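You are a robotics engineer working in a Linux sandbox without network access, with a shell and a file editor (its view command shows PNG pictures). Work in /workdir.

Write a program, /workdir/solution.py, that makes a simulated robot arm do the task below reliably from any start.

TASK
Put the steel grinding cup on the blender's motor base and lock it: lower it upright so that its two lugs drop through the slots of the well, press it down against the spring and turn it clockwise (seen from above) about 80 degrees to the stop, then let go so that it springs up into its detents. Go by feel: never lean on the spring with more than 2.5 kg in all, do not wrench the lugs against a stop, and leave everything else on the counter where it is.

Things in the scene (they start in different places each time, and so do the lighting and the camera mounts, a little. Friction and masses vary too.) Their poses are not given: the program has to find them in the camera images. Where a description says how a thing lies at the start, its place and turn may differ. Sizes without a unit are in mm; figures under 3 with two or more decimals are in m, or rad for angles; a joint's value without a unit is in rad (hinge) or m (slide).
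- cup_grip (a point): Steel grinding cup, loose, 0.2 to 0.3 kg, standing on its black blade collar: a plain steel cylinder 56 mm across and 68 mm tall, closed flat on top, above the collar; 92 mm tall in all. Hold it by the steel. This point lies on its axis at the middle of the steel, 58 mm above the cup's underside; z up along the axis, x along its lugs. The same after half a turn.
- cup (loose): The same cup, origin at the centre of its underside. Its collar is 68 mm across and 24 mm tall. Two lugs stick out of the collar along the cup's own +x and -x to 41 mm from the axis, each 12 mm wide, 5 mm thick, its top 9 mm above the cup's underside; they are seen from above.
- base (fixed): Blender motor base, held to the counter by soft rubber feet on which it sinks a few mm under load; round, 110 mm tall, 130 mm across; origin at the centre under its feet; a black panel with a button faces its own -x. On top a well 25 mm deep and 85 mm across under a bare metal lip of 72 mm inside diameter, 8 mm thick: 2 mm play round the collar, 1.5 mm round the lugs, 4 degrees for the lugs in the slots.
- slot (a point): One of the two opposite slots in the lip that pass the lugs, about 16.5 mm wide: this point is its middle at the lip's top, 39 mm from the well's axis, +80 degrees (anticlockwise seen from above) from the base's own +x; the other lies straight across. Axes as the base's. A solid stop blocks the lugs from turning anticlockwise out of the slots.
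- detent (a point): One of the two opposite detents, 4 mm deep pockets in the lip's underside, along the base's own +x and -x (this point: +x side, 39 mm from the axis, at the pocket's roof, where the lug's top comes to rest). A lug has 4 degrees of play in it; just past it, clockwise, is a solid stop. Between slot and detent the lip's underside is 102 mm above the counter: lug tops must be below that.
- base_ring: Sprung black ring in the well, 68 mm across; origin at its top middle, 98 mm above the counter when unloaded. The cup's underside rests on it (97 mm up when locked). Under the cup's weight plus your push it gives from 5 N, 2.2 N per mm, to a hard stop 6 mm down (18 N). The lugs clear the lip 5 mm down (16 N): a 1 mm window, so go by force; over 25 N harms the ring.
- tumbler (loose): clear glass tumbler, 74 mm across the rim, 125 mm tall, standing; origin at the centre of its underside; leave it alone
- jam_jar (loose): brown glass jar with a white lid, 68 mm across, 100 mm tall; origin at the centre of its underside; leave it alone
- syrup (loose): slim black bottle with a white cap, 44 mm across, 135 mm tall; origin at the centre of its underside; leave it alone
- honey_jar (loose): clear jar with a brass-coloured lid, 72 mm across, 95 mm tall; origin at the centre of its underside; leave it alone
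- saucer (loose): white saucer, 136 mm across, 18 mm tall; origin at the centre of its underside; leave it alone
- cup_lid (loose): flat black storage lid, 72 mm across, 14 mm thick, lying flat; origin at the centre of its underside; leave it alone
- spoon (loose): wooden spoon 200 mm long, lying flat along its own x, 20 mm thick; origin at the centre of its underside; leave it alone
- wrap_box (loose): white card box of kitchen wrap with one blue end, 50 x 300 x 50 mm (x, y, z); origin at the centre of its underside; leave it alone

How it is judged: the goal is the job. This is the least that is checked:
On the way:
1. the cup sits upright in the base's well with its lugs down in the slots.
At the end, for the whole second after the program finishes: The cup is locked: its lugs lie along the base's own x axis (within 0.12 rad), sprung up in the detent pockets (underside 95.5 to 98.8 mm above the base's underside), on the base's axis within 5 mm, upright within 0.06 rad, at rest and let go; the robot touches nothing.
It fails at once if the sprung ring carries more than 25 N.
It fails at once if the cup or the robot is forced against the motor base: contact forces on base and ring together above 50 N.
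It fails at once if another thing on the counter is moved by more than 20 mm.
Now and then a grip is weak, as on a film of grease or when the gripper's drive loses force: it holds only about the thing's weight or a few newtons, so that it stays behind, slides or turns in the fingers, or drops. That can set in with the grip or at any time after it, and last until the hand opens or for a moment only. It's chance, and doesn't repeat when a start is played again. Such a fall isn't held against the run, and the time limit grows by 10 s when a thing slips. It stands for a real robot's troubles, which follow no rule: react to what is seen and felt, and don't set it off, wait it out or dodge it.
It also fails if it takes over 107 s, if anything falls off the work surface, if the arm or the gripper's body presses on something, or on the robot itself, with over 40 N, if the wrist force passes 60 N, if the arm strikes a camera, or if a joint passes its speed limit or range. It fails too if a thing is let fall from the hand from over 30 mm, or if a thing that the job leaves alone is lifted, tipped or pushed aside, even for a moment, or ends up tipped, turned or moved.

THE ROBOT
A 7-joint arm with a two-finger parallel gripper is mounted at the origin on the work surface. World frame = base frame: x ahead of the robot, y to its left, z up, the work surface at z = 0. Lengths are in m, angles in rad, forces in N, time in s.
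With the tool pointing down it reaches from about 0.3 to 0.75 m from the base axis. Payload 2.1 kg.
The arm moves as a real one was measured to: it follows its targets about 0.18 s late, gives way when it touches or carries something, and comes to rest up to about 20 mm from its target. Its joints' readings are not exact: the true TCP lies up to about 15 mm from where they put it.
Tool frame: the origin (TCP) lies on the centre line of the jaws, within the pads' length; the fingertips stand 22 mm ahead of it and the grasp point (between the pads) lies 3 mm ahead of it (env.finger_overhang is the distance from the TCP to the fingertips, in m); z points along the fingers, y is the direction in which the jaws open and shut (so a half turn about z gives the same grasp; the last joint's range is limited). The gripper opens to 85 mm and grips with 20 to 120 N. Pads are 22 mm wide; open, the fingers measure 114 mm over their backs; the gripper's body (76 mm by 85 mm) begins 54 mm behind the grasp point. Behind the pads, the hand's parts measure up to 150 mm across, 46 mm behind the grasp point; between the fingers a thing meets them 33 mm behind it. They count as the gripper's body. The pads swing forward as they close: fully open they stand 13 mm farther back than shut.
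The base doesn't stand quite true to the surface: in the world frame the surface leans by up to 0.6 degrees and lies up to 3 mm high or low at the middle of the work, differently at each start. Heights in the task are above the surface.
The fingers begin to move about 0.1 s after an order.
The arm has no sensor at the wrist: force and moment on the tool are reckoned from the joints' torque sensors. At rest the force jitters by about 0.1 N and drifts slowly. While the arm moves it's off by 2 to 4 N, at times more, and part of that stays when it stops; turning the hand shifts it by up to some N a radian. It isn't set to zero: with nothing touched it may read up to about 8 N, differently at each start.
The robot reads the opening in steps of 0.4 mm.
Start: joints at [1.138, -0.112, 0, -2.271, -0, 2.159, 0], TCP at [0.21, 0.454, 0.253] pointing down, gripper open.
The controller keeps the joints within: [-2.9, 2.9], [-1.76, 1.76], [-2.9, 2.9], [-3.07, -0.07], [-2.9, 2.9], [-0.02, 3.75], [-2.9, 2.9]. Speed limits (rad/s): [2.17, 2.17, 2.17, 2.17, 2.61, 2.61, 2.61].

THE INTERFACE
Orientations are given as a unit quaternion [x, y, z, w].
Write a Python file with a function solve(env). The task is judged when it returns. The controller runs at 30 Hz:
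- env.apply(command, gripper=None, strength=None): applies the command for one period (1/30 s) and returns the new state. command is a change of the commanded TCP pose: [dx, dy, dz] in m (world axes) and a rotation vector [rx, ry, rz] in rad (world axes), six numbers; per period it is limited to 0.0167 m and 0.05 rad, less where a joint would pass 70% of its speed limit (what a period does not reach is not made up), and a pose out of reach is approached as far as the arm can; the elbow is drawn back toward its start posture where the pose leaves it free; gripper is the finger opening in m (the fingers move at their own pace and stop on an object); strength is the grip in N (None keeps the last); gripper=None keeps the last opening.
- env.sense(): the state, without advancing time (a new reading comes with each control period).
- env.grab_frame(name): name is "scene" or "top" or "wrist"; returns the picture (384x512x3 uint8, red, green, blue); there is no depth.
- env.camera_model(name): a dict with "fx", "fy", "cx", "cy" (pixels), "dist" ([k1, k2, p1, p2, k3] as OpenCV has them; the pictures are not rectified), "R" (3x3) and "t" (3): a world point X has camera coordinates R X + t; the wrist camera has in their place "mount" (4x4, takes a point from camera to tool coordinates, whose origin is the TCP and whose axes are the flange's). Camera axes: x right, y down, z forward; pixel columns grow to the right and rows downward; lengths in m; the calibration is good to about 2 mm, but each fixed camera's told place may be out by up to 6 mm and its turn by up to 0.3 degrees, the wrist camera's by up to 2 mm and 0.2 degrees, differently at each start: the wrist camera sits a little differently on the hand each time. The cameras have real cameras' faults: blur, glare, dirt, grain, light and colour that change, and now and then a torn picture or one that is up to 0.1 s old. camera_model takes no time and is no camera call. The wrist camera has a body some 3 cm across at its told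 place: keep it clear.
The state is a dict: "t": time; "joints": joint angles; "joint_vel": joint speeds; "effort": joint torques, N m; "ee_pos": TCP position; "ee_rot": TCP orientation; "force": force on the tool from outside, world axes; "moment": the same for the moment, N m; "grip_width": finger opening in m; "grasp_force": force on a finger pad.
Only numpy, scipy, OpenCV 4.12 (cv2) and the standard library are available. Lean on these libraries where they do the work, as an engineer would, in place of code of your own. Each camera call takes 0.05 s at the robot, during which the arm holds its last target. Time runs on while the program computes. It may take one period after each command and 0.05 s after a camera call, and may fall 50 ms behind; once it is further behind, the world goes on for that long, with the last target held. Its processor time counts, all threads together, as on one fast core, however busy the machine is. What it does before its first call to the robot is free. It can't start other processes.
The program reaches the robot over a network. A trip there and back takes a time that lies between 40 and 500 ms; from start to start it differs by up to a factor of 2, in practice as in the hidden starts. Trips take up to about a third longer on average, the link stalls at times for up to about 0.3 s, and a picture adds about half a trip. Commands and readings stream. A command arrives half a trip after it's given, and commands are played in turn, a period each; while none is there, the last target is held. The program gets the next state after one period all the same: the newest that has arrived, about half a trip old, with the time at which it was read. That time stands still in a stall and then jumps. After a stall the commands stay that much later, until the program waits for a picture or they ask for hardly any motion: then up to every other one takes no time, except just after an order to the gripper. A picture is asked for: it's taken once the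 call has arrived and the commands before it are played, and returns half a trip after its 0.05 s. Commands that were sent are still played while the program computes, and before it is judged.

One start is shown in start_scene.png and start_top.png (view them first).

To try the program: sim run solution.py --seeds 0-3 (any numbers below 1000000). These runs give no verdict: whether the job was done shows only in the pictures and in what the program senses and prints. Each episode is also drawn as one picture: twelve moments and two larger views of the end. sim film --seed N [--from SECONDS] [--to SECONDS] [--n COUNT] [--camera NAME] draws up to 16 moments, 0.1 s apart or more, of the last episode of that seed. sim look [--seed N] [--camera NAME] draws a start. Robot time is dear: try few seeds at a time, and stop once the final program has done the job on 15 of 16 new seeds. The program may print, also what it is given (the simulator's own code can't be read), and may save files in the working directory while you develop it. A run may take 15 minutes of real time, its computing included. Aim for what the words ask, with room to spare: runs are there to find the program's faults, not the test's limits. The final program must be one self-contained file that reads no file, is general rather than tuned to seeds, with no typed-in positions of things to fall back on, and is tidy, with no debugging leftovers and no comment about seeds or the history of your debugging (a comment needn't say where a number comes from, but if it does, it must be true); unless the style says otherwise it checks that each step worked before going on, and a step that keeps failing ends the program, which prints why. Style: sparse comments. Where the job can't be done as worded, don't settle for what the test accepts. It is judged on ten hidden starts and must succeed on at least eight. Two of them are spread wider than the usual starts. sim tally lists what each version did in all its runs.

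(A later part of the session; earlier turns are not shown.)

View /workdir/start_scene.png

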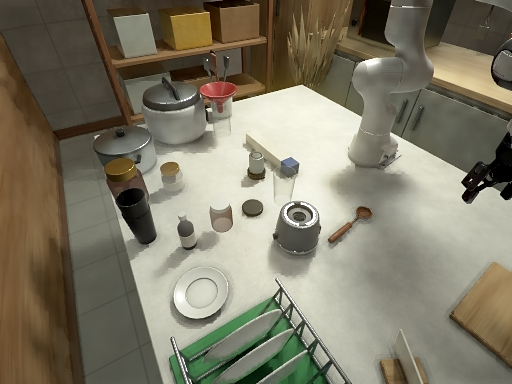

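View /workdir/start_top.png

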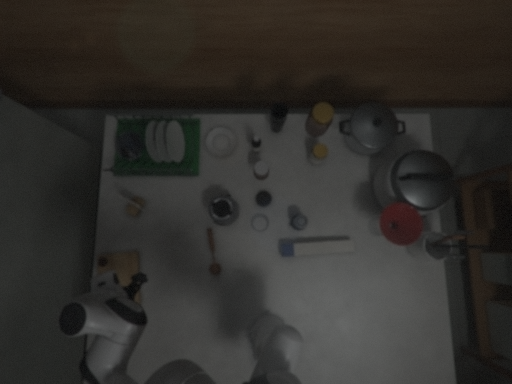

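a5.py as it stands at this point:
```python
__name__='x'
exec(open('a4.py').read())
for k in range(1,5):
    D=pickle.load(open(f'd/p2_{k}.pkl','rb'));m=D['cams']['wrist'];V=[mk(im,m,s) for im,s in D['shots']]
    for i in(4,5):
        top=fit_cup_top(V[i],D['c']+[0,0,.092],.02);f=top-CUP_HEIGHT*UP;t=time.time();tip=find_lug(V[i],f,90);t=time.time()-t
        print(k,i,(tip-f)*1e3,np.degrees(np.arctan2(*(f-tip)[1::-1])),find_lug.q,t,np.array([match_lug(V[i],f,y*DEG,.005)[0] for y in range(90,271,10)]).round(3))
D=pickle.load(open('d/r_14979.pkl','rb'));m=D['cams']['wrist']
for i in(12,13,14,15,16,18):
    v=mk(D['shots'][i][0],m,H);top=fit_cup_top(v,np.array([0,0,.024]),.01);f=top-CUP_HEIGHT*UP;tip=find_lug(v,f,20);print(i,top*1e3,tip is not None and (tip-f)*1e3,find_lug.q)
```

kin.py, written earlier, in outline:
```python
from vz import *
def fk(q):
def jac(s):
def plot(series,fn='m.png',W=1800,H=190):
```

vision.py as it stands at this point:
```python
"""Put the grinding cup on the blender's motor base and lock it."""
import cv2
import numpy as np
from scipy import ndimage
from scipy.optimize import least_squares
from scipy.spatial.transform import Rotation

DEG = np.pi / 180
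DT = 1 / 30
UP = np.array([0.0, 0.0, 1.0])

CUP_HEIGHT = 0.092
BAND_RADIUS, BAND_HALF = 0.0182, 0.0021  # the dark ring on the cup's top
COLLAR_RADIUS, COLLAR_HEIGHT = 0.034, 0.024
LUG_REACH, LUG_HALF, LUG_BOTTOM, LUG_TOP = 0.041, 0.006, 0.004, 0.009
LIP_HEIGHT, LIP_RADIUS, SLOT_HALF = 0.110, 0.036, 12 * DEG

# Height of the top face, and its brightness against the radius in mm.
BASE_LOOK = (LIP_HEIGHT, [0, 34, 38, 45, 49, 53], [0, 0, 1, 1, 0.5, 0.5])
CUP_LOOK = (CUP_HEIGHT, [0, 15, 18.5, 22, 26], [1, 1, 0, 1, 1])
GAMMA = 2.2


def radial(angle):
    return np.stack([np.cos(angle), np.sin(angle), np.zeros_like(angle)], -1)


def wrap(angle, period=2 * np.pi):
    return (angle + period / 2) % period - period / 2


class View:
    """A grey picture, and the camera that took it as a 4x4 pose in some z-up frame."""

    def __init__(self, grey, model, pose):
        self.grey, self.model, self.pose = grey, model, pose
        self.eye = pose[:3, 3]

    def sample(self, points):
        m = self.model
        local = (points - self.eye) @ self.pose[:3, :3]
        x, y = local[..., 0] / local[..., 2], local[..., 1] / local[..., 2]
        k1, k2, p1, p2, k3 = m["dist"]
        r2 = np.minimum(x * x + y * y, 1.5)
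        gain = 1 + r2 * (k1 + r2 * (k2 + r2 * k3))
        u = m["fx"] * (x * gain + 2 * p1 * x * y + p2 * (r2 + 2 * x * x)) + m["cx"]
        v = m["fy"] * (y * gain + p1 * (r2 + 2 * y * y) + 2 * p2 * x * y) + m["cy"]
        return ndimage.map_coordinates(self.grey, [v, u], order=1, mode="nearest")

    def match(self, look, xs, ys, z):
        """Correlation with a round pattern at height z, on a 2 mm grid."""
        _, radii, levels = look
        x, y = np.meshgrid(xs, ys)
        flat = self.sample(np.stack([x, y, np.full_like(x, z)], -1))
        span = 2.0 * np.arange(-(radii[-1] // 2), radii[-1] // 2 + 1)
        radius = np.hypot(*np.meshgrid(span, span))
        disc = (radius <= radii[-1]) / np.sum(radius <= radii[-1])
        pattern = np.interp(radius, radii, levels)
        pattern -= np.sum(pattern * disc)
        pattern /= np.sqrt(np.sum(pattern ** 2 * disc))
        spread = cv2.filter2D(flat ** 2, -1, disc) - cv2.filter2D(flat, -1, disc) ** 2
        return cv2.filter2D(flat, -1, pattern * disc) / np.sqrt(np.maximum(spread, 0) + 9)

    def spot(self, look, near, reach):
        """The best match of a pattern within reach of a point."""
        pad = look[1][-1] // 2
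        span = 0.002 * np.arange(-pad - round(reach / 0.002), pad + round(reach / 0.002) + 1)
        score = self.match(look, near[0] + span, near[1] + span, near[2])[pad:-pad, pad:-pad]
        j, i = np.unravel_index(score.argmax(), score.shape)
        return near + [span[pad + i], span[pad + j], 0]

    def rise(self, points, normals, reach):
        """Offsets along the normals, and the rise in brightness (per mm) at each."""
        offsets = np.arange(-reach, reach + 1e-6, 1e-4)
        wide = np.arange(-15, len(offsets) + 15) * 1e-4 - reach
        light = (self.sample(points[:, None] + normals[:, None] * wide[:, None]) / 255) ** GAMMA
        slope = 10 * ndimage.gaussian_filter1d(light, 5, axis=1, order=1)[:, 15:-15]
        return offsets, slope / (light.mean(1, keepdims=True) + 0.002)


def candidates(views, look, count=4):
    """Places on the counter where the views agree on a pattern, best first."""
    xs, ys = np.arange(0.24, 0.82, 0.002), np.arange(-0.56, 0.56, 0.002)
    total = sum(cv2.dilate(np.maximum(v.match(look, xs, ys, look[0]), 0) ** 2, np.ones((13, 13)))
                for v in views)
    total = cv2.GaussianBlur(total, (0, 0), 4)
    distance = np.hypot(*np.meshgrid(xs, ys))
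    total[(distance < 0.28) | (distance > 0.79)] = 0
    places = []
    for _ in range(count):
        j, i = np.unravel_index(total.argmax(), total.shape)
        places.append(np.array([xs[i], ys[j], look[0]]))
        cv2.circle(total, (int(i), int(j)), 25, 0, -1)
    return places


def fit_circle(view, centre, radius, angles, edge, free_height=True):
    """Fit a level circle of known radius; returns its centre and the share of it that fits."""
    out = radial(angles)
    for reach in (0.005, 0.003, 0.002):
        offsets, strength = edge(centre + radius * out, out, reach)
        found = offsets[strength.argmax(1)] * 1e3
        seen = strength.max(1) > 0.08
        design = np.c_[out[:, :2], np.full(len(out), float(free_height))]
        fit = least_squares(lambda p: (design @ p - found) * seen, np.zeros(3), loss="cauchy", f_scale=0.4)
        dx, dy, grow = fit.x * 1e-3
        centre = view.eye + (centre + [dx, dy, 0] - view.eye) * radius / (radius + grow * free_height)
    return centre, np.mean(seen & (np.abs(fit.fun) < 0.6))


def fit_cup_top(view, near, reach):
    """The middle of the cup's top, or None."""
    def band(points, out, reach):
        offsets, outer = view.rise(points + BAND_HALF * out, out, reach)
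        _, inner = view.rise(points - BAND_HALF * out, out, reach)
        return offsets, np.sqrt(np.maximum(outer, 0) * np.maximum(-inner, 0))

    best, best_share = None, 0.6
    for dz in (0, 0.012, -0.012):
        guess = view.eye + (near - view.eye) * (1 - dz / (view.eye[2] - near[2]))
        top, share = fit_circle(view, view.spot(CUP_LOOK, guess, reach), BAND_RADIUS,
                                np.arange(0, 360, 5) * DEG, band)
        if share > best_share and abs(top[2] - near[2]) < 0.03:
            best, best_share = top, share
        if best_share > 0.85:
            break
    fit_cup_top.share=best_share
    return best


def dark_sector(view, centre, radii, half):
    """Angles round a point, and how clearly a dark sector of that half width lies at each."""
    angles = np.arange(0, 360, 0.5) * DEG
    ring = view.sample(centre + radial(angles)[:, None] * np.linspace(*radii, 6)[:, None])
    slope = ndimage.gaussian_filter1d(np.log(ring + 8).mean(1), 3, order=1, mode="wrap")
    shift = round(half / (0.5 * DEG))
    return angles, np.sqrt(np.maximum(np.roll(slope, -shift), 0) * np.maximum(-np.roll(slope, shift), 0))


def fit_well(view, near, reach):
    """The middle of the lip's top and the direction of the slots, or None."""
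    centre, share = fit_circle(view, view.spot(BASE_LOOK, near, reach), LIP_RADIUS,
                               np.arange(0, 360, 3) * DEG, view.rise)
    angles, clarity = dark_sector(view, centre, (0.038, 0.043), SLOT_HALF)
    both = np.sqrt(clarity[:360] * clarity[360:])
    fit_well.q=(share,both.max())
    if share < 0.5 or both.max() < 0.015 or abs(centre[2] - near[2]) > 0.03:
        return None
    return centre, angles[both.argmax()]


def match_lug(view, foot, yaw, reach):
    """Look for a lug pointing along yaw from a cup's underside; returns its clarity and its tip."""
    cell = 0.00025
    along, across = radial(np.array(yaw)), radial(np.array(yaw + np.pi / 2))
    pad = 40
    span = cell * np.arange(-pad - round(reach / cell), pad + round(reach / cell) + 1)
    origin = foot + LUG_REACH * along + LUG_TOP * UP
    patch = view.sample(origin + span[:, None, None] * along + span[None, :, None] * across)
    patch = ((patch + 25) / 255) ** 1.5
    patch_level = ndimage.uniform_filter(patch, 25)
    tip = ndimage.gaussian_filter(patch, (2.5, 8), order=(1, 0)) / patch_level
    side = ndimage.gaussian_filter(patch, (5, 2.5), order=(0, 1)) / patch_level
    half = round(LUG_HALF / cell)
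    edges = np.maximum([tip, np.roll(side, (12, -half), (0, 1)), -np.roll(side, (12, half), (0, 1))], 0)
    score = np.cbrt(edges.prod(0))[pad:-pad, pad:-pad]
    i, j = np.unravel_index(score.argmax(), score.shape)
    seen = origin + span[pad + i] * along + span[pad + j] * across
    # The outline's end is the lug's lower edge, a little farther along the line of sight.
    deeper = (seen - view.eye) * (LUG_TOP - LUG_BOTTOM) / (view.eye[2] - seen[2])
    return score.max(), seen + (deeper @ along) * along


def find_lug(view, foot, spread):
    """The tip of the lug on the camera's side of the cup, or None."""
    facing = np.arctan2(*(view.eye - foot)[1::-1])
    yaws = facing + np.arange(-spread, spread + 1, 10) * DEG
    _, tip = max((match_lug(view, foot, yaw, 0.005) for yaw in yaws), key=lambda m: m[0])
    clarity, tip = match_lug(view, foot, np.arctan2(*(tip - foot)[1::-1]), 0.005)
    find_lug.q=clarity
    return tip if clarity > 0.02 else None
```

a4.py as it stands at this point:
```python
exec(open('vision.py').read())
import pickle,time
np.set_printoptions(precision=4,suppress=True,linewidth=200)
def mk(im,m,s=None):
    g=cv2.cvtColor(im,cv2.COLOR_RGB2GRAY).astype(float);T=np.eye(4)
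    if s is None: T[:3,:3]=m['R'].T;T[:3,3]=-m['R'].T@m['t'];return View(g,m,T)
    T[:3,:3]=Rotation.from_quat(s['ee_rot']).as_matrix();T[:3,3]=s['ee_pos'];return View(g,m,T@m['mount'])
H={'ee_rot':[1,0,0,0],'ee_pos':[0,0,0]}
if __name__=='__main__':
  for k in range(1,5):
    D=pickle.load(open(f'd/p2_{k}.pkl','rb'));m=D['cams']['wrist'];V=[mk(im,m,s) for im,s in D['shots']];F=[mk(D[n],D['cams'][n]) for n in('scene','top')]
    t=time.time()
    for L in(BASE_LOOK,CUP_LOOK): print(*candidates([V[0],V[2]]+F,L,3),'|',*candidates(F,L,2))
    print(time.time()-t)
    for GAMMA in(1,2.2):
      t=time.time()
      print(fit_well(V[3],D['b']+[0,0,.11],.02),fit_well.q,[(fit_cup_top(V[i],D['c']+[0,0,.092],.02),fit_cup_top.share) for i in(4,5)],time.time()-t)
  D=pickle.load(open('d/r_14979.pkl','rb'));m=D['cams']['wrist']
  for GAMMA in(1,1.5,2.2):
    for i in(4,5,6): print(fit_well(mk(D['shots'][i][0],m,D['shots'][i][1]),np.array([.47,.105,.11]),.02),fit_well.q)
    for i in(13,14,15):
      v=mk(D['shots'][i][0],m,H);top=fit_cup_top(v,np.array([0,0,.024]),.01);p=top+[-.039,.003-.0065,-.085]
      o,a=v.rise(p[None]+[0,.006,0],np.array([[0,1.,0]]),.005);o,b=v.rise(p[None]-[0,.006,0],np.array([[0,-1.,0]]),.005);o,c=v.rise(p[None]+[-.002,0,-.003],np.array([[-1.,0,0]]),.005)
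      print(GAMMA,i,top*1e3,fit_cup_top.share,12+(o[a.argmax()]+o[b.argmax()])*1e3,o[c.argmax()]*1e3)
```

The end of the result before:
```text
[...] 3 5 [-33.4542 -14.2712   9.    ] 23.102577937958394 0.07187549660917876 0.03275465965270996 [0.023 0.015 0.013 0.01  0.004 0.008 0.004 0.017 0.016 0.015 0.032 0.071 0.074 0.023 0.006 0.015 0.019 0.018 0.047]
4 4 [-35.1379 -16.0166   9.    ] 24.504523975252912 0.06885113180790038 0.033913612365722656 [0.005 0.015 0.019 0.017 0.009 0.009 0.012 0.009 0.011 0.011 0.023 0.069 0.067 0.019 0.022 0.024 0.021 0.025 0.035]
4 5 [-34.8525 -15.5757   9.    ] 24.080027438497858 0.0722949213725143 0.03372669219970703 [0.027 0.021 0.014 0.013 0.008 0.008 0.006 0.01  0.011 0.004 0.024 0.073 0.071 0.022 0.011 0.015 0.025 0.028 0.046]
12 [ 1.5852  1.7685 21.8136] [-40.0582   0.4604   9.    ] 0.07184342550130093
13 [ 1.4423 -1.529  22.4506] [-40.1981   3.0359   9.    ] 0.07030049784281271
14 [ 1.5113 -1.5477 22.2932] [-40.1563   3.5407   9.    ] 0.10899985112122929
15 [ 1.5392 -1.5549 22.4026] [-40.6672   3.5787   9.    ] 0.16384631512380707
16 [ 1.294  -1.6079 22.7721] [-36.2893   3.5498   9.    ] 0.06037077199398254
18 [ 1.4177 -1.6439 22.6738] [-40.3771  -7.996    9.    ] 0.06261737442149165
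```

```bash
cd /workdir; python3 - <<'E'
s=open('vision.py').read()
a=s.index("    patch = ((patch + 25)");b=s.index("    i, j = np.unravel_index(score.argmax(), score.shape)\n    seen")
s=s[:a]+'''    half = round(LUG_HALF / cell)
    patch = np.log(patch + 25)
    area = ndimage.uniform_filter(patch, (10, 12))
    around = np.min([np.roll(area, shift, (0, 1)) for shift in ((-12, 0), (8, half + 14), (8, -half - 14))], 0)
    contrast = around - np.roll(ndimage.uniform_filter(patch, (12, 2 * half - 12)), 12, 0)
    tip = ndimage.gaussian_filter(patch, (2.5, 8), order=(1, 0))
    side = ndimage.gaussian_filter(patch, (5, 2.5), order=(0, 1))
    cues = [contrast, tip, np.roll(side, (12, -half), (0, 1)), -np.roll(side, (12, half), (0, 1))]
    score = np.maximum(cues, 0).prod(0)[pad:-pad, pad:-pad] ** 0.25
'''+s[b:]
s=s.replace("    pad = 40","    pad = 48")
open('vision.py','w').write(s)
E
cat >> a5.py <<'E'
S=D['shots'];b,sl=fit_well(mk(S[6][0],m,S[6][1]),np.array([.47,.105,.11]),.02);print(b,sl)
arc=sl+np.pi+np.r_[-55:-14:2,15:56:2]*DEG
for i in(6,17,18,19,20):
    v=mk(S[i][0],m,S[i][1]);c,q=fit_circle(v,b,.036,arc,v.rise,False);A,cl=dark_sector(v,c,(.041,.044),SLOT_HALF);cl[np.cos(A-sl)>-.9]=0;print(i,(c-b)*1e3,q,np.degrees(A[cl.argmax()]-sl),cl.max(),S[i][1]['joints'])
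E
python3 a5.py
```

```text
1 4 [-37.1355  -9.6618   9.    ] 14.583734258804196 0.07705078851583787 0.06076931953430176 [0.042 0.041 0.04  0.018 0.019 0.016 0.015 0.004 0.001 0.042 0.078 0.074 0.037 0.012 0.013 0.019 0.022 0.027 0.029]
1 5 [-35.4607  -8.777    9.    ] 13.902144674180853 0.0709201762155177 0.05983281135559082 [0.037 0.023 0.025 0.012 0.014 0.016 0.01  0.002 0.002 0.039 0.07  0.072 0.033 0.007 0.011 0.011 0.014 0.023 0.025]
2 4 [-35.2773 -18.8228   9.    ] 28.082868083983538 0.08569868653727107 0.04421377182006836 [0.006 0.016 0.022 0.023 0.019 0.019 0.019 0.026 0.023 0.012 0.022 0.09  0.084 0.054 0.023 0.022 0.029 0.042 0.057]
2 5 [-35.2588 -19.5168   9.    ] 28.965872574183965 0.07738449566101746 0.04355788230895996 [0.036 0.034 0.02  0.019 0.016 0.015 0.017 0.018 0.017 0.005 0.02  0.089 0.075 0.067 0.015 0.021 0.041 0.035 0.062]
3 4 [-33.7892 -14.6679   9.    ] 23.465587110435294 0.10113122719476317 0.04387664794921875 [0.021 0.02  0.025 0.019 0.009 0.013 0.002 0.013 0.02  0.    0.036 0.099 0.099 0.038 0.014 0.027 0.036 0.043 0.048]
3 5 [-33.5538 -14.0419   9.    ] 22.708783013272676 0.10530382237590098 0.04375910758972168 [0.035 0.025 0.021 0.016 0.005 0.009 0.003 0.018 0.02  0.01  0.051 0.103 0.109 0.035 0.006 0.023 0.032 0.027 0.067]
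4 4 [-35.2461 -15.7749   9.    ] 24.11154819232298 0.10109283136384979 0.043482065200805664 [0.007 0.023 0.03  0.025 0.013 0.014 0.017 0.013 0.014 0.    0.037 0.101 0.1   0.028 0.036 0.032 0.035 0.039 0.05 ]
4 5 [-34.9504 -15.3458   9.    ] 23.70509034969576 0.1056145261082826 0.04359841346740723 [0.045 0.034 0.022 0.02  0.012 0.011 0.009 0.012 0.011 0.006 0.039 0.105 0.105 0.032 0.019 0.026 0.042 0.037 0.066]
12 [ 1.5852  1.7685 21.8136] [-40.3188  -0.0317   9.    ] 0.09595366515725491
13 [ 1.4423 -1.529  22.4506] [-40.489    2.5549   9.    ] 0.0968476943796068
14 [ 1.5113 -1.5477 22.2932] [-40.1772   3.2916   9.    ] 0.15700412036984893
15 [ 1.5392 -1.5549 22.4026] [-40.6672   3.5787   9.    ] 0.23124044599972193
16 [ 1.294  -1.6079 22.7721] [-35.52     3.4936   9.    ] 0.06127296644562068
18 [ 1.4177 -1.6439 22.6738] [-40.1249  -7.9476   9.    ] 0.08037518070698689
[0.4687 0.1065 0.1187] 1.4049900478554354
6 [-0.0985 -0.0785  0.    ] 1.0 180.5 0.09347071470220841 [ 0.2762 -0.0661 -0.0515 -2.3962 -0.0157  2.3141 -1.095 ]
17 [ 0.076  -0.7216  0.    ] 0.9285714285714286 180.00000000000003 0.08269813390344524 [ 0.102  -0.0781  0.123  -2.3953  0.0366  2.2962 -1.1161]
18 [-0.1417 -0.4381  0.    ] 0.9523809523809523 180.5 0.0543817213515554 [ 0.1725 -0.0844  0.0524 -2.3962  0.0059  2.3142 -1.1855]
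19 [ 0.0763 -0.3223  0.    ] 0.9285714285714286 180.5 0.07919881013046819 [ 0.1959 -0.0852  0.0317 -2.3971  0.0046  2.3142 -1.1855]
20 [ 0.17   -0.4058  0.    ] 0.9761904761904762 180.00000000000003 0.07533811244127028 [ 0.2017 -0.0852  0.0231 -2.3991  0.0034  2.3142 -1.1855]
```

```bash
cd /workdir; sed -i 's/return tip if clarity > 0.02 else None/return tip if clarity > 0.045 else None/' vision.py; cat > robot.py <<'E'


class Abort(Exception):
    pass


def pointing_down(yaw):
    return Rotation.from_euler("xz", [np.pi, yaw])


def heading(vector):
    return np.arctan2(vector[1], vector[0])


class Robot:
    def __init__(self, env):
        self.env = env
        self.models = {name: env.camera_model(name) for name in ("scene", "top", "wrist")}
        self.state = env.sense()
        self.history = [self.state]
        self.lean = Rotation.identity()
        self.aim_pos, self.aim_rot = self.pos.copy(), self.rot

    def attitude(self, state):
        """The hand's orientation, less the readings' lean, which swings round with the arm."""
        swing = Rotation.from_euler("z", heading(state["ee_pos"]))
        return swing * self.lean * swing.inv() * Rotation.from_quat(state["ee_rot"])

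    @property
    def pos(self):
        return np.array(self.state["ee_pos"])

    @property
    def rot(self):
        return self.attitude(self.state)

    @property
    def yaw(self):
        return heading(self.rot.apply([1, 0, 0]))

    def mean(self, key, count):
        return np.mean([s[key] for s in self.history[-count:]], 0)

    def step(self, shift=(0, 0, 0), turn=(0, 0, 0), **grip):
        self.aim_pos = self.aim_pos + shift
        self.aim_rot = Rotation.from_rotvec(turn) * self.aim_rot
        self.state = self.env.apply(np.r_[shift, turn], **grip)
        self.history.append(self.state)

    def wait(self, seconds, **grip):
        for _ in range(round(seconds / DT)):
            self.step(**grip)

    def glide(self, shift, turn=(0, 0, 0), speed=0.3, stop=lambda: False):
        """A smooth change of the target; False if it was cut short."""
        shift, turn = np.array(shift, float), np.array(turn, float)
        length = np.linalg.norm(shift)
        seconds = max(0.3, length / speed, 2.5 * np.sqrt(length), np.linalg.norm(turn) / 0.8)
        u = np.linspace(0, 1, int(np.ceil(seconds / DT)) + 1)
        for share in np.diff(u * u * (3 - 2 * u)):
            self.step(share * shift, share * turn)
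            if stop():
                return False
        return True

    def move(self, pos, yaw, **options):
        """Move with the hand pointing down; the yaw is turned through zero, not the short way."""
        azimuth = heading(pos)
        now = heading(self.aim_rot.apply([1, 0, 0]))
        spin = azimuth + wrap(yaw - azimuth) - heading(self.aim_pos) - wrap(now - heading(self.aim_pos))
        goal = Rotation.from_quat(self.state["ee_rot"]) * self.rot.inv() * pointing_down(now)
        level = (goal * self.aim_rot.inv()).as_rotvec() * [1, 1, 0]
        for _ in range(2):
            self.step(turn=level / 2)
        return self.glide(pos - self.aim_pos, spin * UP, **options)

    def track(self, point, target, rot, climb):
        """One period of steering a point of the tool over a target while the hand climbs or sinks."""
        arm = self.rot.apply(point)
        turn = TRACK_GAIN * DT * (rot * self.rot.inv()).as_rotvec()
        shift = TRACK_GAIN * DT * (target - self.pos - arm) - np.cross(turn, arm)
        self.step([shift[0], shift[1], climb * DT], turn)
        return np.r_[(target - self.pos - arm)*1e3,(rot * self.rot.inv()).as_rotvec()/DEG]

    def sink(self, point, target, rot, depth, speed, stop=lambda: False):
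        count = max(1, round(depth / speed / DT))
        for _ in range(count):
            e=self.track(point, target, rot, -depth / count / DT)
            if stop():
                return False
        print('  sink', e)
        return True

    def snap(self, name="wrist"):
        grey = cv2.cvtColor(self.env.grab_frame(name), cv2.COLOR_RGB2GRAY).astype(float)
        self.state = self.env.sense()
        return grey, self.state

    def fixed_view(self, name):
        model, pose = self.models[name], np.eye(4)
        pose[:3, :3], pose[:3, 3] = np.transpose(model["R"]), -np.transpose(model["R"]) @ model["t"]
        return View(self.snap(name)[0], model, pose)

    def view(self, shot=None, in_hand=False):
        """A wrist picture placed in the world, or in the frame of a hand at the origin pointing down."""
        grey, state = shot or self.snap()
        pose = np.eye(4)
        pose[:3, :3] = (pointing_down(0) if in_hand else self.attitude(state)).as_matrix()
        pose[:3, 3] = 0 if in_hand else state["ee_pos"]
        return View(grey, self.models["wrist"], pose @ self.models["wrist"]["mount"])
E
cat > job0.py <<'E'
TRACK_GAIN=1.3
FLIP=np.array([1,-1,-1])
def solve(env):
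    r=Robot(env);V=[r.fixed_view('scene'),r.fixed_view('top')]
    for y in(.18,-.15):
        r.move(np.array([.52,y,.35]),0);r.wait(.3);V.append(r.view())
    b=candidates(V,BASE_LOOK)[0];c=candidates(V,CUP_LOOK)[0];print(b,c)
    r.move(b+[0,0,.15],0);r.wait(.4);b,sl=fit_well(r.view(),b,.03);print('well',b,sl/DEG,fit_well.q)
    r.move(b+[0,0,.08],sl);r.wait(.5);ws=r.snap();b,sl=fit_well(r.view(ws),b,.01);print('well',b,sl/DEG,fit_well.q)
    r.glide([0,0,.03]);r.move(c+[0,0,.11],0);r.wait(.4);v=r.view();c=fit_cup_top(v,c,.03);f=c-CUP_HEIGHT*UP;tip=find_lug(v,f,40);a=heading(f-tip);print('cup',c,a/DEG,find_lug.q)
    r.move(c+[0,0,.03],a);r.wait(.4);v=r.view();c=fit_cup_top(v,c,.01);f=c-CUP_HEIGHT*UP;tip=find_lug(v,f,10);a=heading(f-tip);print('cup',c,a/DEG,find_lug.q)
    r.sink([0,0,-.024],c,pointing_down(a),r.pos[2]-c[2]+.024,.04);r.wait(.3);r.snap()
    r.wait(.9,gripper=0,strength=80);Rg=r.rot;print(r.state['grip_width'],r.state['grasp_force'],r.pos-c)
    r.glide([0,0,.04]);r.wait(.1);v=r.view(in_hand=True);top=fit_cup_top(v,np.array([0,0,.024]),.01);ht=find_lug(v,top-CUP_HEIGHT*UP,10)
    ly=np.arcsin((top[1]-ht[1])/LUG_REACH);foot=ht+LUG_REACH*radial(np.array(ly))-LUG_TOP*UP;print('hand',top*1e3,foot*1e3,ly/DEG,find_lug.q)
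    side=Rg.apply([0,1,0]);axis=Rg.apply((top-foot)*FLIP)-side*(side@(tip-c-Rg.apply((ht-top)*FLIP)));axis/=np.linalg.norm(axis)
    r.lean=Rotation.align_vectors([UP],[Rotation.from_euler('z',-heading(c)).apply(axis)])[0];print('lean',r.lean.as_rotvec()/DEG)
    b,sl=fit_well(r.view(ws),b,.01);print('well',b,sl/DEG,fit_well.q)
    cup=Rotation.align_vectors([(top-foot)*FLIP,radial(np.array(ly))*FLIP],[UP,[1,0,0]],weights=[np.inf,1])[0]
    foot=foot*FLIP
    rot=Rotation.from_euler('z',sl)*cup.inv();h=b-rot.apply(foot)
    r.glide([0,0,h[2]+.05-r.aim_pos[2]]);r.move(h+[0,0,.05],sl-ly);r.wait(.3)
    r.sink(foot,b,rot,r.pos[2]-h[2]-.016,.025);r.wait(.3);sh=r.snap();print('hand',fit_cup_top(r.view(sh,True),top,.01)*1e3)
    v=r.view(sh);b2,q=fit_circle(v,b,LIP_RADIUS,sl+np.pi+np.r_[-55:-14:2,15:56:2]*DEG,v.rise,False);print('refine',(b2-b)*1e3,q);b=b2
    r.sink(foot,b,rot,.012,.008);F0=r.mean('force',15);M0=r.mean('moment',15)
    def rep():
        F=r.mean('force',4)-F0;M=r.mean('moment',4)-M0-np.cross(r.rot.apply(foot),F);print('err',(r.pos+r.rot.apply(foot)-b)*1e3,(r.rot*rot.inv()).as_rotvec()/DEG,'F',F.round(1),'M',M.round(2),'aim',(r.aim_pos[2]-r.pos[2])*1e3)
    for i in range(300):
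        F=r.mean('force',3)[2]-F0[2];r.track(foot,b,rot,-np.clip((20-F)*.001,-.008,.008))
        if i%10==0: rep()
        if F>19.5: break
    r.wait(.5);rep();r.snap();y0=r.yaw;ax=r.rot.apply([0,0,1]);M1=r.mean('moment',8)[2]
    for i in range(600):
        t=wrap(y0-r.yaw)/DEG;r.step(turn=ax*DT*DEG*(4 if t<8 or t>66 else 20))
        if i%12==0: rep()
        if r.mean('moment',2)[2]-M1>.7 or t>100: break
    print('stop',t);r.wait(.4);rep();r.glide([0,0,0],-ax*4*DEG);r.wait(.3);rep()
    for i in range(200):
        r.step([0,0,.008*DT])
        if i%10==0: rep()
        if r.mean('force',3)[2]-F0[2]<-2: break
    r.snap();r.wait(.8,gripper=.085);r.glide([0,0,.05]);r.wait(.4);v=r.view();print((fit_cup_top(v,b+[0,0,.08],.01)-b)*1e3)
E
cat vision.py robot.py job0.py rec.py > t.py; sim run t.py --seeds 3 | tee o.txt
```

```text
seed 3: ran (49.09 s, 0.42 s of it while the program computed)
  peaks (forces smoothed over 0.04 s; joint_speed as a share of its limit): {'wrist_N': 17.7, 'joint_speed': 0.7}
  printed:
    4.7 [ 0.628 -0.184  0.11 ] [0.56  0.218 0.092]
    6.8 well [ 0.628  -0.1909  0.1213] 105.5 (np.float64(0.875), np.float64(0.13094640910568883))
    10.0 well [ 0.6272 -0.19    0.1175] 105.5 (np.float64(0.875), np.float64(0.16253613265629852))
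    13.6 cup [0.5645 0.2132 0.1011] 23.443118249931075 0.09897081204013403
    15.2 cup [0.5625 0.2156 0.1004] 23.70115852946422 0.08986515184758904
    16.8   sink [ -0.1177   0.3911 -20.0392  -0.147   -0.0499   0.191 ]
    18.3 0.054349 84.68093633651733 [ 0.      0.0005 -0.0198]
    18.9 hand [-0.9867 -0.0445 20.312 ] [  5.0205  -0.0445 -71.688 ] -2.951498996033091 0.12270440044065198
    18.9 lean [1.0355 3.8637 0.    ]
    18.9 well [ 0.6221 -0.1875  0.1191] 105.5 (np.float64(0.7416666666666667), np.float64(0.17791601629029585))
    23.3   sink [ -3.8434  -3.5047 -24.6389  -4.0801  -2.0926  -1.6364]
    23.6 hand [-0.4841  0.2056 20.0397]
    23.6 refine [0.2322 1.5767 0.    ] 0.8333333333333334
    25.4   sink [ 0.509  -0.3572 -5.0695  0.1062 -0.0806 -0.0002]
    25.4 err [-0.5405  0.3921  4.8871] [-0.1098  0.0756 -0.0082] F [-0.1  0.   0.1] M [0. 0. 0.] aim 8.43005425626886
    25.8 err [-0.9881  1.0526  2.9287] [-0.1222  0.0127 -0.0432] F [-0.2 -0.2  0.2] M [0.   0.   0.01] aim 7.72155028091917
    26.1 err [-1.5085  1.5492  1.206 ] [-0.1109 -0.0251 -0.0177] F [-0.1 -0.2 -0.1] M [0. 0. 0.] aim 6.777616733683489
    26.4 err [-1.6062  1.7913  0.1238] [-0.1133 -0.1019  0.0064] F [-0.   0.1 -0.1] M [ 0.   -0.03  0.01] aim 5.193176165219221
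    26.8 err [-1.603  1.802 -0.612] [-0.0849 -0.1838 -0.0013] F [0.3 0.2 0.2] M [ 0.03 -0.06  0.01] aim 3.2625529134815423
    27.1 err [-1.5485  1.7198 -1.2911] [-0.0481 -0.2448 -0.0205] F [0.5 0.3 0.3] M [ 0.06 -0.11  0.02] aim 1.275385355491876
    27.4 err [-1.3573  1.5077 -3.8186] [-0.0089 -0.2147 -0.0329] F [ 0.3 -0.1  0.2] M [ 0.07 -0.13  0.03] aim 1.1362490353737098
    27.8 err [-1.1833  1.3716 -6.4666] [ 0.0264 -0.1727 -0.0367] F [ 0.1 -0.2  0.2] M [ 0.05 -0.14  0.04] aim 1.1176559738113878
    28.1 err [-0.9342  1.2403 -7.3496] [ 0.0399 -0.1966 -0.0425] F [-0.2 -0.6  0.6] M [ 0.05 -0.17  0.07] aim -0.6657623369178689
    28.4 err [ -0.3996   0.9707 -10.5614] [ 0.0386 -0.1968 -0.0193] F [-0.1 -0.6  1.9] M [ 0.11 -0.11  0.08] aim -0.12071835031696176
    28.8 err [ -0.4176   0.9567 -10.6691] [ 0.0379 -0.191  -0.0039] F [ 0.1 -0.4  2.3] M [ 0.13 -0.13  0.07] aim -2.6796666877281217
    29.1 err [ -0.4005   0.8593 -10.9857] [ 0.0313 -0.186   0.0084] F [-0.1 -0.2  3.5] M [ 0.17 -0.07  0.07] aim -5.029830223048232
    29.4 err [ -0.3796   0.8044 -11.3012] [ 0.0279 -0.1812  0.0184] F [-0.5  0.1  4.8] M [ 0.22 -0.01  0.06] aim -7.381006229005255
    29.8 err [ -0.3499   0.7477 -12.1155] [ 0.0232 -0.1625  0.0351] F [-0.3  0.3  6.1] M [0.26 0.04 0.05] aim -9.233490215436346
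    30.1 err [ -0.329    0.6984 -12.8161] [ 0.0227 -0.1464  0.0427] F [-0.5  0.4  7.4] M [0.32 0.09 0.04] aim -11.199512559471325
    30.4 err [ -0.3013   0.6296 -13.5932] [ 0.0205 -0.1299  0.0503] F [-0.5  0.4  8.4] M [0.35 0.15 0.04] aim -13.089149196456567
    30.8 err [ -0.2747   0.5758 -14.309 ] [ 0.0182 -0.1152  0.0575] F [-0.9  0.7  9.6] M [0.39 0.21 0.04] aim -15.040024875706271
    31.1 err [ -0.2496   0.5215 -15.0336] [ 0.0175 -0.0999  0.0625] F [-1.1  0.9 10.8] M [0.43 0.28 0.03] aim -16.982155480990635
    31.4 err [ -0.2242   0.4865 -15.6982] [ 0.0162 -0.0867  0.0606] F [-1.5  1.  11.7] M [0.46 0.33 0.03] aim -18.984226944391587
    31.8 err [ -0.1898   0.4268 -16.3932] [ 0.0076 -0.0723  0.0436] F [-1.7  1.  12.9] M [0.49 0.4  0.03] aim -20.84691965288207
    32.1 err [ -0.1671   0.38   -17.0511] [ 0.0005 -0.0583  0.0293] F [-2.   1.3 14. ] M [0.51 0.48 0.03] aim -22.368642043765263
    32.4 err [ -0.1498   0.348  -17.6116] [-0.0009 -0.047   0.0178] F [-2.4  1.4 14.6] M [0.53 0.54 0.04] aim -23.707702312526695
    32.8 err [ -0.1321   0.3036 -18.1095] [ 0.0005 -0.0389  0.0086] F [-2.7  1.3 15.5] M [0.56 0.6  0.04] aim -24.84900566113424
    33.1 err [ -0.1153   0.2729 -18.5372] [ 0.0022 -0.0313  0.0038] F [-2.9  1.5 16.4] M [0.58 0.65 0.04] aim -25.73921648439992
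    33.4 err [ -0.096    0.2556 -18.8929] [ 0.0031 -0.0254  0.0016] F [-2.9  1.6 16.9] M [0.6  0.69 0.03] aim -26.51323276109485
    33.8 err [ -0.0883   0.2397 -19.2112] [ 0.0045 -0.0191 -0.0016] F [-3.2  1.8 17.3] M [0.6  0.72 0.04] aim -27.1679357670388
    34.1 err [ -0.0726   0.2066 -19.4584] [ 0.0046 -0.016  -0.0018] F [-3.2  1.8 17.7] M [0.62 0.76 0.04] aim -27.74250606787146
    34.4 err [ -0.0756   0.1968 -19.6859] [ 0.0063 -0.0106 -0.0027] F [-3.2  1.9 18.1] M [0.64 0.78 0.03] aim -28.225178890017133
    34.8 err [ -0.0712   0.1827 -19.8749] [ 0.0071 -0.0077 -0.0025] F [-3.3  2.  18.2] M [0.64 0.81 0.03] aim -28.658367264695173
    35.1 err [ -0.053    0.169  -20.0462] [ 0.0073 -0.0058 -0.0025] F [-3.4  2.1 18.4] M [0.64 0.82 0.02] aim -29.056047093049376
    35.9 err [ -0.0446   0.1327 -20.173 ] [ 0.0066 -0.005  -0.0041] F [-3.5  2.1 18.9] M [0.66 0.86 0.02] aim -29.359595164346135
    36.2 err [ -0.0327   0.1399 -20.1647] [ 0.0076 -0.0073 -0.0046] F [-3.5  2.1 18.9] M [0.66 0.86 0.02] aim -29.367833245710877
    36.7 err [ -0.0471   0.0905 -20.1946] [ 0.0005 -0.0141 -0.2189] F [-3.7  2.  19.1] M [0.65 0.9  0.1 ] aim -29.33805210148965
    37.0 err [ -0.0518  -0.0985 -20.2393] [-0.0352 -0.0424 -0.928 ] F [-3.9  2.4 19.3] M [0.74 1.09 0.45] aim -29.29348034941734
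    37.4 err [  0.1221  -0.0673 -20.2221] [-0.0414 -0.1166 -1.9816] F [-2.7  2.6 19.7] M [0.77 0.86 0.65] aim -29.310736977408492
    37.6 stop 2.367203381511314
    38.0 err [  0.7038   0.0221 -20.1417] [-0.0918 -0.266  -3.4999] F [-2.   2.4 19.2] M [0.75 0.76 0.86] aim -29.390848427675614
    38.6 err [  0.7803   0.0304 -20.1238] [-0.3725 -0.1921 -2.9799] F [-2.4  1.5 19.1] M [0.72 0.82 0.4 ] aim -29.409228809043924
    38.6 err [  0.7802   0.0526 -20.1347] [-0.374  -0.1892 -2.9567] F [-2.4  1.4 19.2] M [0.72 0.83 0.35] aim -29.131716120676554
    38.9 err [  0.8052   0.078  -20.1197] [-0.3747 -0.1896 -2.8998] F [-2.5  1.6 19.2] M [0.74 0.82 0.32] aim -26.480009876059057
    39.3 err [  0.8395   0.0624 -20.0858] [-0.376  -0.1928 -2.8898] F [-2.7  1.8 19.2] M [0.74 0.89 0.31] aim -23.8472497778183
    39.6 err [  0.9091   0.0391 -20.0196] [-0.3787 -0.2    -2.8782] F [-3.5  1.9 19.1] M [0.79 1.06 0.28] aim -21.246756030532833
    40.0 err [  0.9995   0.0372 -19.9325] [-0.3811 -0.2096 -2.8646] F [-4.2  2.  18.9] M [0.82 1.25 0.26] aim -18.667136290665493
    40.3 err [  1.0637   0.0038 -19.8674] [-0.383  -0.2167 -2.853 ] F [-4.9  2.2 18.7] M [0.84 1.43 0.24] aim -16.065517274857584
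    40.6 err [  1.0829  -0.0314 -19.6484] [-0.3847 -0.2106 -2.8423] F [-5.   2.1 17.5] M [0.89 1.43 0.24] aim -13.617857546586675
    41.0 err [  1.0915  -0.0254 -19.3669] [-0.3807 -0.1795 -2.835 ] F [-4.6  2.2 16.2] M [0.91 1.32 0.26] aim -11.232874948937432
    41.3 err [  1.1084  -0.0604 -19.0178] [-0.3789 -0.1429 -2.8093] F [-4.1  1.9 14.6] M [0.93 1.23 0.28] aim -8.915342619513018
    41.6 err [  1.1383  -0.0999 -18.6301] [-0.3773 -0.1065 -2.7861] F [-3.6  1.7 13. ] M [0.94 1.12 0.29] aim -6.636507739665342
    42.0 err [  1.3115  -0.0322 -18.0058] [-0.3721 -0.0676 -2.7694] F [-3.5  1.8 12.5] M [0.97 1.05 0.21] aim -4.594120399210838
    42.3 err [  1.4733   0.0431 -17.2431] [-0.3645 -0.0112 -2.7669] F [-3.5  1.6 11.1] M [0.96 0.97 0.18] aim -2.6902406978492612
    42.6 err [  1.5447   0.0676 -16.5774] [-0.3584  0.0452 -2.7686] F [-3.1  1.8  9.9] M [0.95 0.93 0.17] aim -0.6892122228654152
    42.9 err [  1.5737   0.1208 -15.9535] [-0.3504  0.1045 -2.7708] F [-3.2  1.8  8.6] M [0.91 0.87 0.18] aim 1.3537142314783979
    43.3 err [  1.5854   0.1516 -15.3816] [-0.3431  0.1583 -2.7758] F [-2.9  1.8  7.7] M [0.9  0.81 0.19] aim 3.4486680821179396
    43.6 err [  1.5831   0.1743 -14.7899] [-0.3361  0.2204 -2.7781] F [-2.7  1.6  6.7] M [0.88 0.76 0.21] aim 5.523976471720954
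    44.0 err [  1.5681   0.2039 -14.2665] [-0.3282  0.281  -2.7823] F [-2.8  1.6  5.3] M [0.85 0.69 0.24] aim 7.667643068976715
    44.3 err [  1.5502   0.2265 -13.6736] [-0.3208  0.3426 -2.7862] F [-2.6  1.7  4.1] M [0.82 0.64 0.26] aim 9.741857073315458
    44.6 err [  1.5376   0.2749 -13.1038] [-0.3113  0.4053 -2.7915] F [-2.6  1.6  3.1] M [0.79 0.58 0.28] aim 11.839262178335142
    45.0 err [  1.5053   0.291  -12.5414] [-0.3034  0.4692 -2.7968] F [-2.4  1.4  1.9] M [0.77 0.53 0.29] aim 13.944244617637992
    47.3 [ 0.6005 -1.583  80.0943]
    d/r_88703.pkl
seed 3 drawn, picture: /workdir/pics/film_8_3.png
1 run
```

```bash
cd /workdir; cat > a6.py <<'E'
from kin import *
D=pickle.load(open('d/r_88703.pkl','rb'));L=[s for _,_,s in D['log']];t=np.array([s['t'] for s in L])
def avg(a,b,k): return np.mean([s[k] for s in L if a<s['t']<b],0)
for (a,b),(c,d) in [((28.5,28.9),(35,36.2)),((38.6,39),(40.2,40.5))]:
  dT=avg(c,d,'effort')-avg(a,b,'effort');W=np.r_[avg(c,d,'force')-avg(a,b,'force'),avg(c,d,'moment')-avg(a,b,'moment')];s=L[np.searchsorted(t,c)]
  print(dT,W)
  for off in(0,.151,.258): print(off,-jac(dict(s,ee_pos=s['ee_pos']+[0,0,off])).T@W)
S=D['shots'];print([round(s[1]['t'],1) for s in S])
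im=[np.clip((S[i][0]/255.)**.7*1.2*255,0,255).astype(np.uint8)[100:,130:400] for i in (7,8,9,10,11,13)]
cv2.imwrite('m.png',cv2.resize(np.vstack([np.hstack(im[3*i:3*i+3]) for i in range(2)])[:,:,::-1],None,fx=2.4,fy=2.4,interpolation=cv2.INTER_CUBIC))
E
python3 a6.py
```

View /workdir/m.png

```text
[-0.9175  8.9657 -1.014  -4.9022 -0.2672 -0.144   0.1024] [-3.4692  2.4765 16.4247  0.711   1.2144 -0.0452]
0 [-0.8503  8.6648 -0.7638 -4.5196 -0.3282  0.4478  0.0176]
0.151 [-0.8503  9.2564 -0.6755 -5.1245 -0.1674 -0.1442 -0.004 ]
0.258 [-0.8503  9.6757 -0.613  -5.5531 -0.0535 -0.5636 -0.0192]
[ 0.0515 -3.3243 -0.0055  2.043   0.061  -0.1859 -0.0215] [-2.5468  0.5876 -0.8068  0.1614  0.8348 -0.0786]
0 [ 0.1855 -1.7964  0.1655  2.3451 -0.0008  1.5933 -0.0024]
0.151 [ 0.1855 -1.4017  0.1671  1.9509 -0.0186  1.2002 -0.036 ]
0.258 [ 0.1855 -1.1221  0.1683  1.6716 -0.0313  0.9216 -0.0598]
[0.2, 0.5, 2.8, 5.0, 7.1, 10.4, 14.0, 15.5, 17.4, 19.2, 23.9, 36.2, 45.6, 47.7]
```

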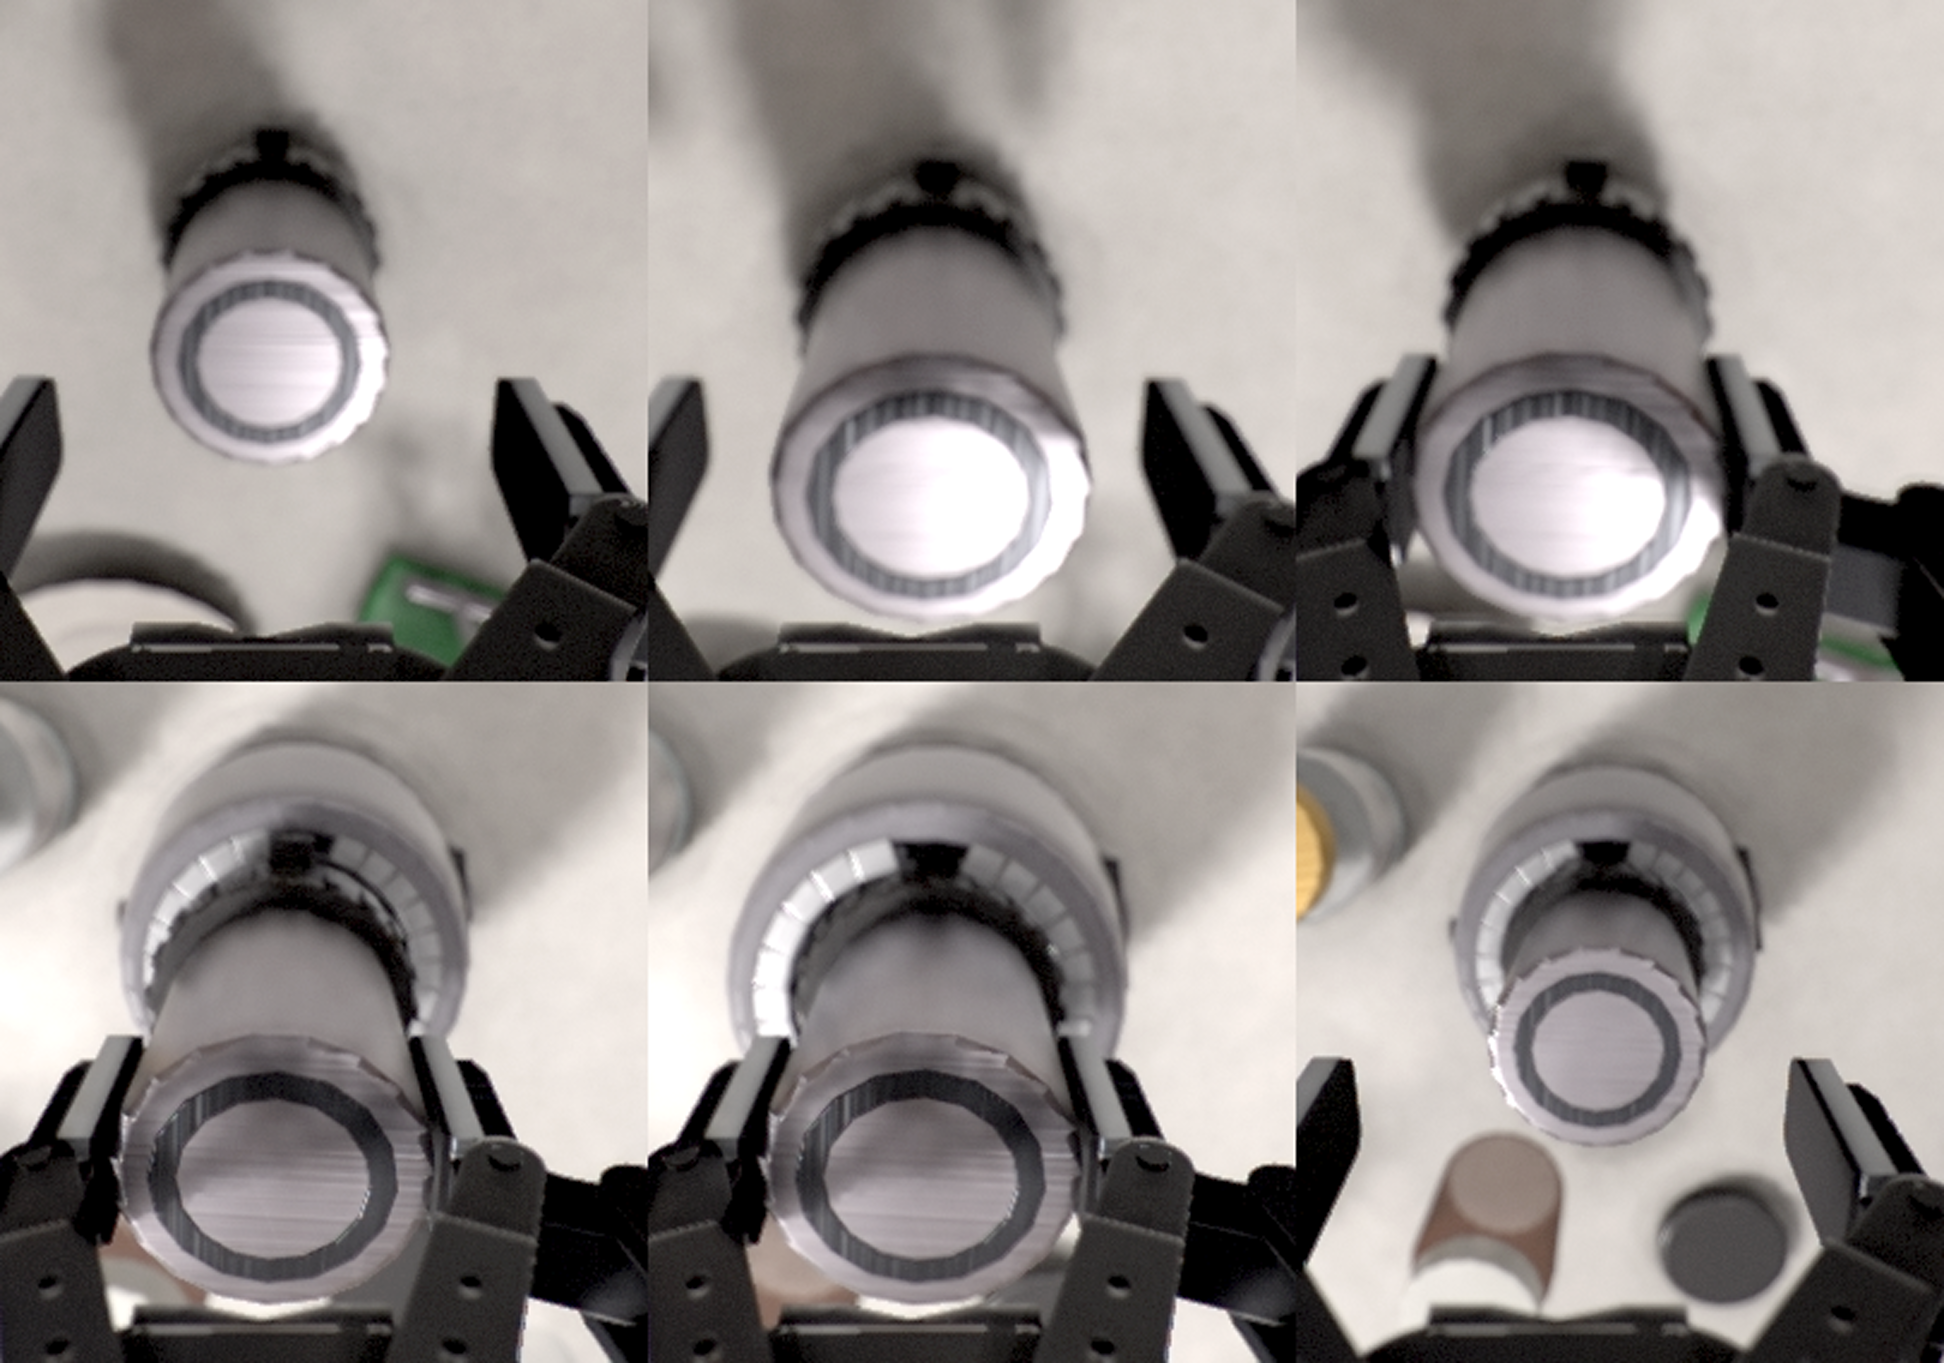

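```bash
cd /workdir; cat > a7.py <<'E'
__name__='x'
exec(open('a4.py').read())
def fit5(view,c,R,ang,kind,fs=.15):
    rot=Rotation.identity();c=c.copy()
    for it in range(3):
        out=rot.apply(radial(ang));pts=c+R*out
        if kind:
            o,a=view.rise(pts+BAND_HALF*out,out,.0015);_,b=view.rise(pts-BAND_HALF*out,out,.0015);f=(o[a.argmax(1)]+o[(-b).argmax(1)])/2
        else: o,a=view.rise(pts,out,.0015);f=o[a.argmax(1)]
        rays=pts+f[:,None]*out-view.eye
        def res(p):
            n=Rotation.from_rotvec([p[3],p[4],0]).apply(UP);X=view.eye+rays*((p[:3]-view.eye)@n/(rays@n))[:,None];return (np.linalg.norm(X-p[:3],axis=1)-R)*1e3
        s=least_squares(res,np.r_[c,rot.as_rotvec()[:2]],loss='cauchy',f_scale=fs,x_scale=[1e-3]*3+[.02]*2);c=s.x[:3];rot=Rotation.from_rotvec([*s.x[3:],0])
    return c,rot.apply(UP),np.median(abs(s.fun))
ALL=np.arange(0,360,2)*DEG
def azf(n,p): return Rotation.from_euler('z',-np.arctan2(p[1],p[0])).apply(n)[:2]/DEG
if 1:
  for f,bs,cs,hs,b0,c0 in[('r_14979',(4,5,6),(9,10,11,12),(13,14,15,16,18,21),[.47,.105,.118],[.578,-.258,.101]),('r_88703',(4,5),(6,7,8),(9,10,11),[.627,-.19,.118],[.563,.215,.101])]:
    D=pickle.load(open(f'd/{f}.pkl','rb'));m=D['cams']['wrist'];S=D['shots'];print(f)
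    for i in bs:
        v=mk(S[i][0],m,S[i][1]);b,sl=fit_well(v,np.array(b0),.02);c,n,e=fit5(v,b,.036,ALL[abs(wrap(ALL-sl,np.pi))>.27],0);print(' base',c*1e3,azf(n,c),e)
    for i in cs:
        v=mk(S[i][0],m,S[i][1]);t=fit_cup_top(v,np.array(c0),.02);c,n,e=fit5(v,t,BAND_RADIUS,ALL,1);ft=t-CUP_HEIGHT*UP;print(' cup',c*1e3,azf(n,c),e,np.linalg.norm((find_lug(v,ft,40)-ft)[:2])*1e3)
    for i in hs:
        v=mk(S[i][0],m,H);t=fit_cup_top(v,np.array([0,0,.022]),.02);c,n,e=fit5(v,t,BAND_RADIUS,ALL,1);print(' hand',c*1e3,n[:2]/DEG,e)
  for k in range(1,5):
    D=pickle.load(open(f'd/p2_{k}.pkl','rb'));m=D['cams']['wrist'];V=[mk(im,m,s) for im,s in D['shots']]
    v=V[3];b,sl=fit_well(v,D['b']+[0,0,.11],.02);c,n,e=fit5(v,b,.036,ALL[abs(wrap(ALL-sl,np.pi))>.27],0);print(k,' base',c*1e3,azf(n,c),e)
    v=V[5];t=fit_cup_top(v,D['c']+[0,0,.092],.02);c,n,e=fit5(v,t,BAND_RADIUS,ALL,1);print(' cup',c*1e3,azf(n,c),e)
E
python3 a7.py
```

```text
r_14979
 base [468.7963 102.7131 121.445 ] [ 0.5828 -0.8781] 0.1972427372451506
 base [469.8629 105.0717 118.1933] [-0.4364 -1.7985] 0.09700848247561761
 base [468.838  106.7155 117.9246] [-0.3103 -1.4408] 0.1001490019305537
 cup [ 577.8355 -259.2323  101.1043] [-0.9359  1.4833] 0.09727780350838461 39.987320428896304
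 cup [ 578.5141 -257.7023  100.9234] [-0.6129  1.3259] 0.09840344322359362 40.12756641426058
 cup [ 578.5166 -256.0038  100.5694] [-0.7303  1.2577] 0.09797962368738623 40.08902741833484
 cup [ 578.5941 -255.8058  100.5986] [-0.4883  1.4824] 0.09846887092520781 40.31678556985678
 hand [ 1.216  -1.5365 22.7063] [ 0.7424 -0.5419] 0.09969640448709641
 hand [ 1.0485 -1.472  22.8893] [ 1.0253 -0.3327] 0.09840368842045644
 hand [ 1.1464 -1.5128 22.8791] [ 0.6742 -0.3892] 0.09722706345522032
 hand [ 1.0597 -1.4914 23.004 ] [ 0.6971 -0.2525] 0.09793743764362553
 hand [ 0.865  -1.4938 23.2924] [ 0.9497 -0.0153] 0.10503449779192611
 hand [ 1.0681 -1.5303 23.0382] [ 0.9316 -0.1202] 0.10024387643032574
r_88703
 base [ 628.6826 -190.8889  118.6492] [-3.677   0.4037] 0.09784720911324221
 base [ 627.0801 -190.1767  117.8437] [-1.5144  0.2919] 0.12700286397835173
 cup [564.8116 213.2483 100.1669] [-0.7194  0.9614] 0.12457595512013232 36.26543542036841
 cup [563.1408 215.8687  99.0812] [-1.6686  1.0427] 0.09297752392283323 36.042691235855884
 cup [562.0766 216.8522  98.8843] [-1.4584  1.19  ] 0.08987225918135992 35.520278902077244
 hand [ 0.1798 -0.1183 18.9013] [-1.3351 -0.3619] 0.0954138067028043
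 hand [ 0.3546  0.1012 18.9233] [-1.5075 -0.0788] 0.09938919643637592
 hand [ 0.1627  0.0827 19.0089] [-2.2606 -0.129 ] 0.1019127329089202
1  base [ 628.8649 -165.7101  115.9891] [-3.5703 -1.9328] 0.11399169578377513
 cup [461.6627 283.2406 101.0482] [-1.0772  0.6679] 0.10334062831486406
2  base [468.658  102.8024 120.9041] [ 2.2704 -1.5488] 0.1749003499249835
 cup [ 577.7225 -259.0615  101.1115] [-0.494   1.7852] 0.09770481745628203
3  base [ 627.0821 -189.5381  117.3026] [-4.2539  1.1414] 0.0968217461515021
 cup [563.4071 214.9177  99.4411] [-1.0547  0.3791] 0.10013095544119874
4  base [ 609.5083 -143.0487  122.4479] [2.5042 3.3639] 0.0957401333392914
 cup [628.0954  77.6882 101.2487] [-1.1447  1.395 ] 0.09614739871886477
```

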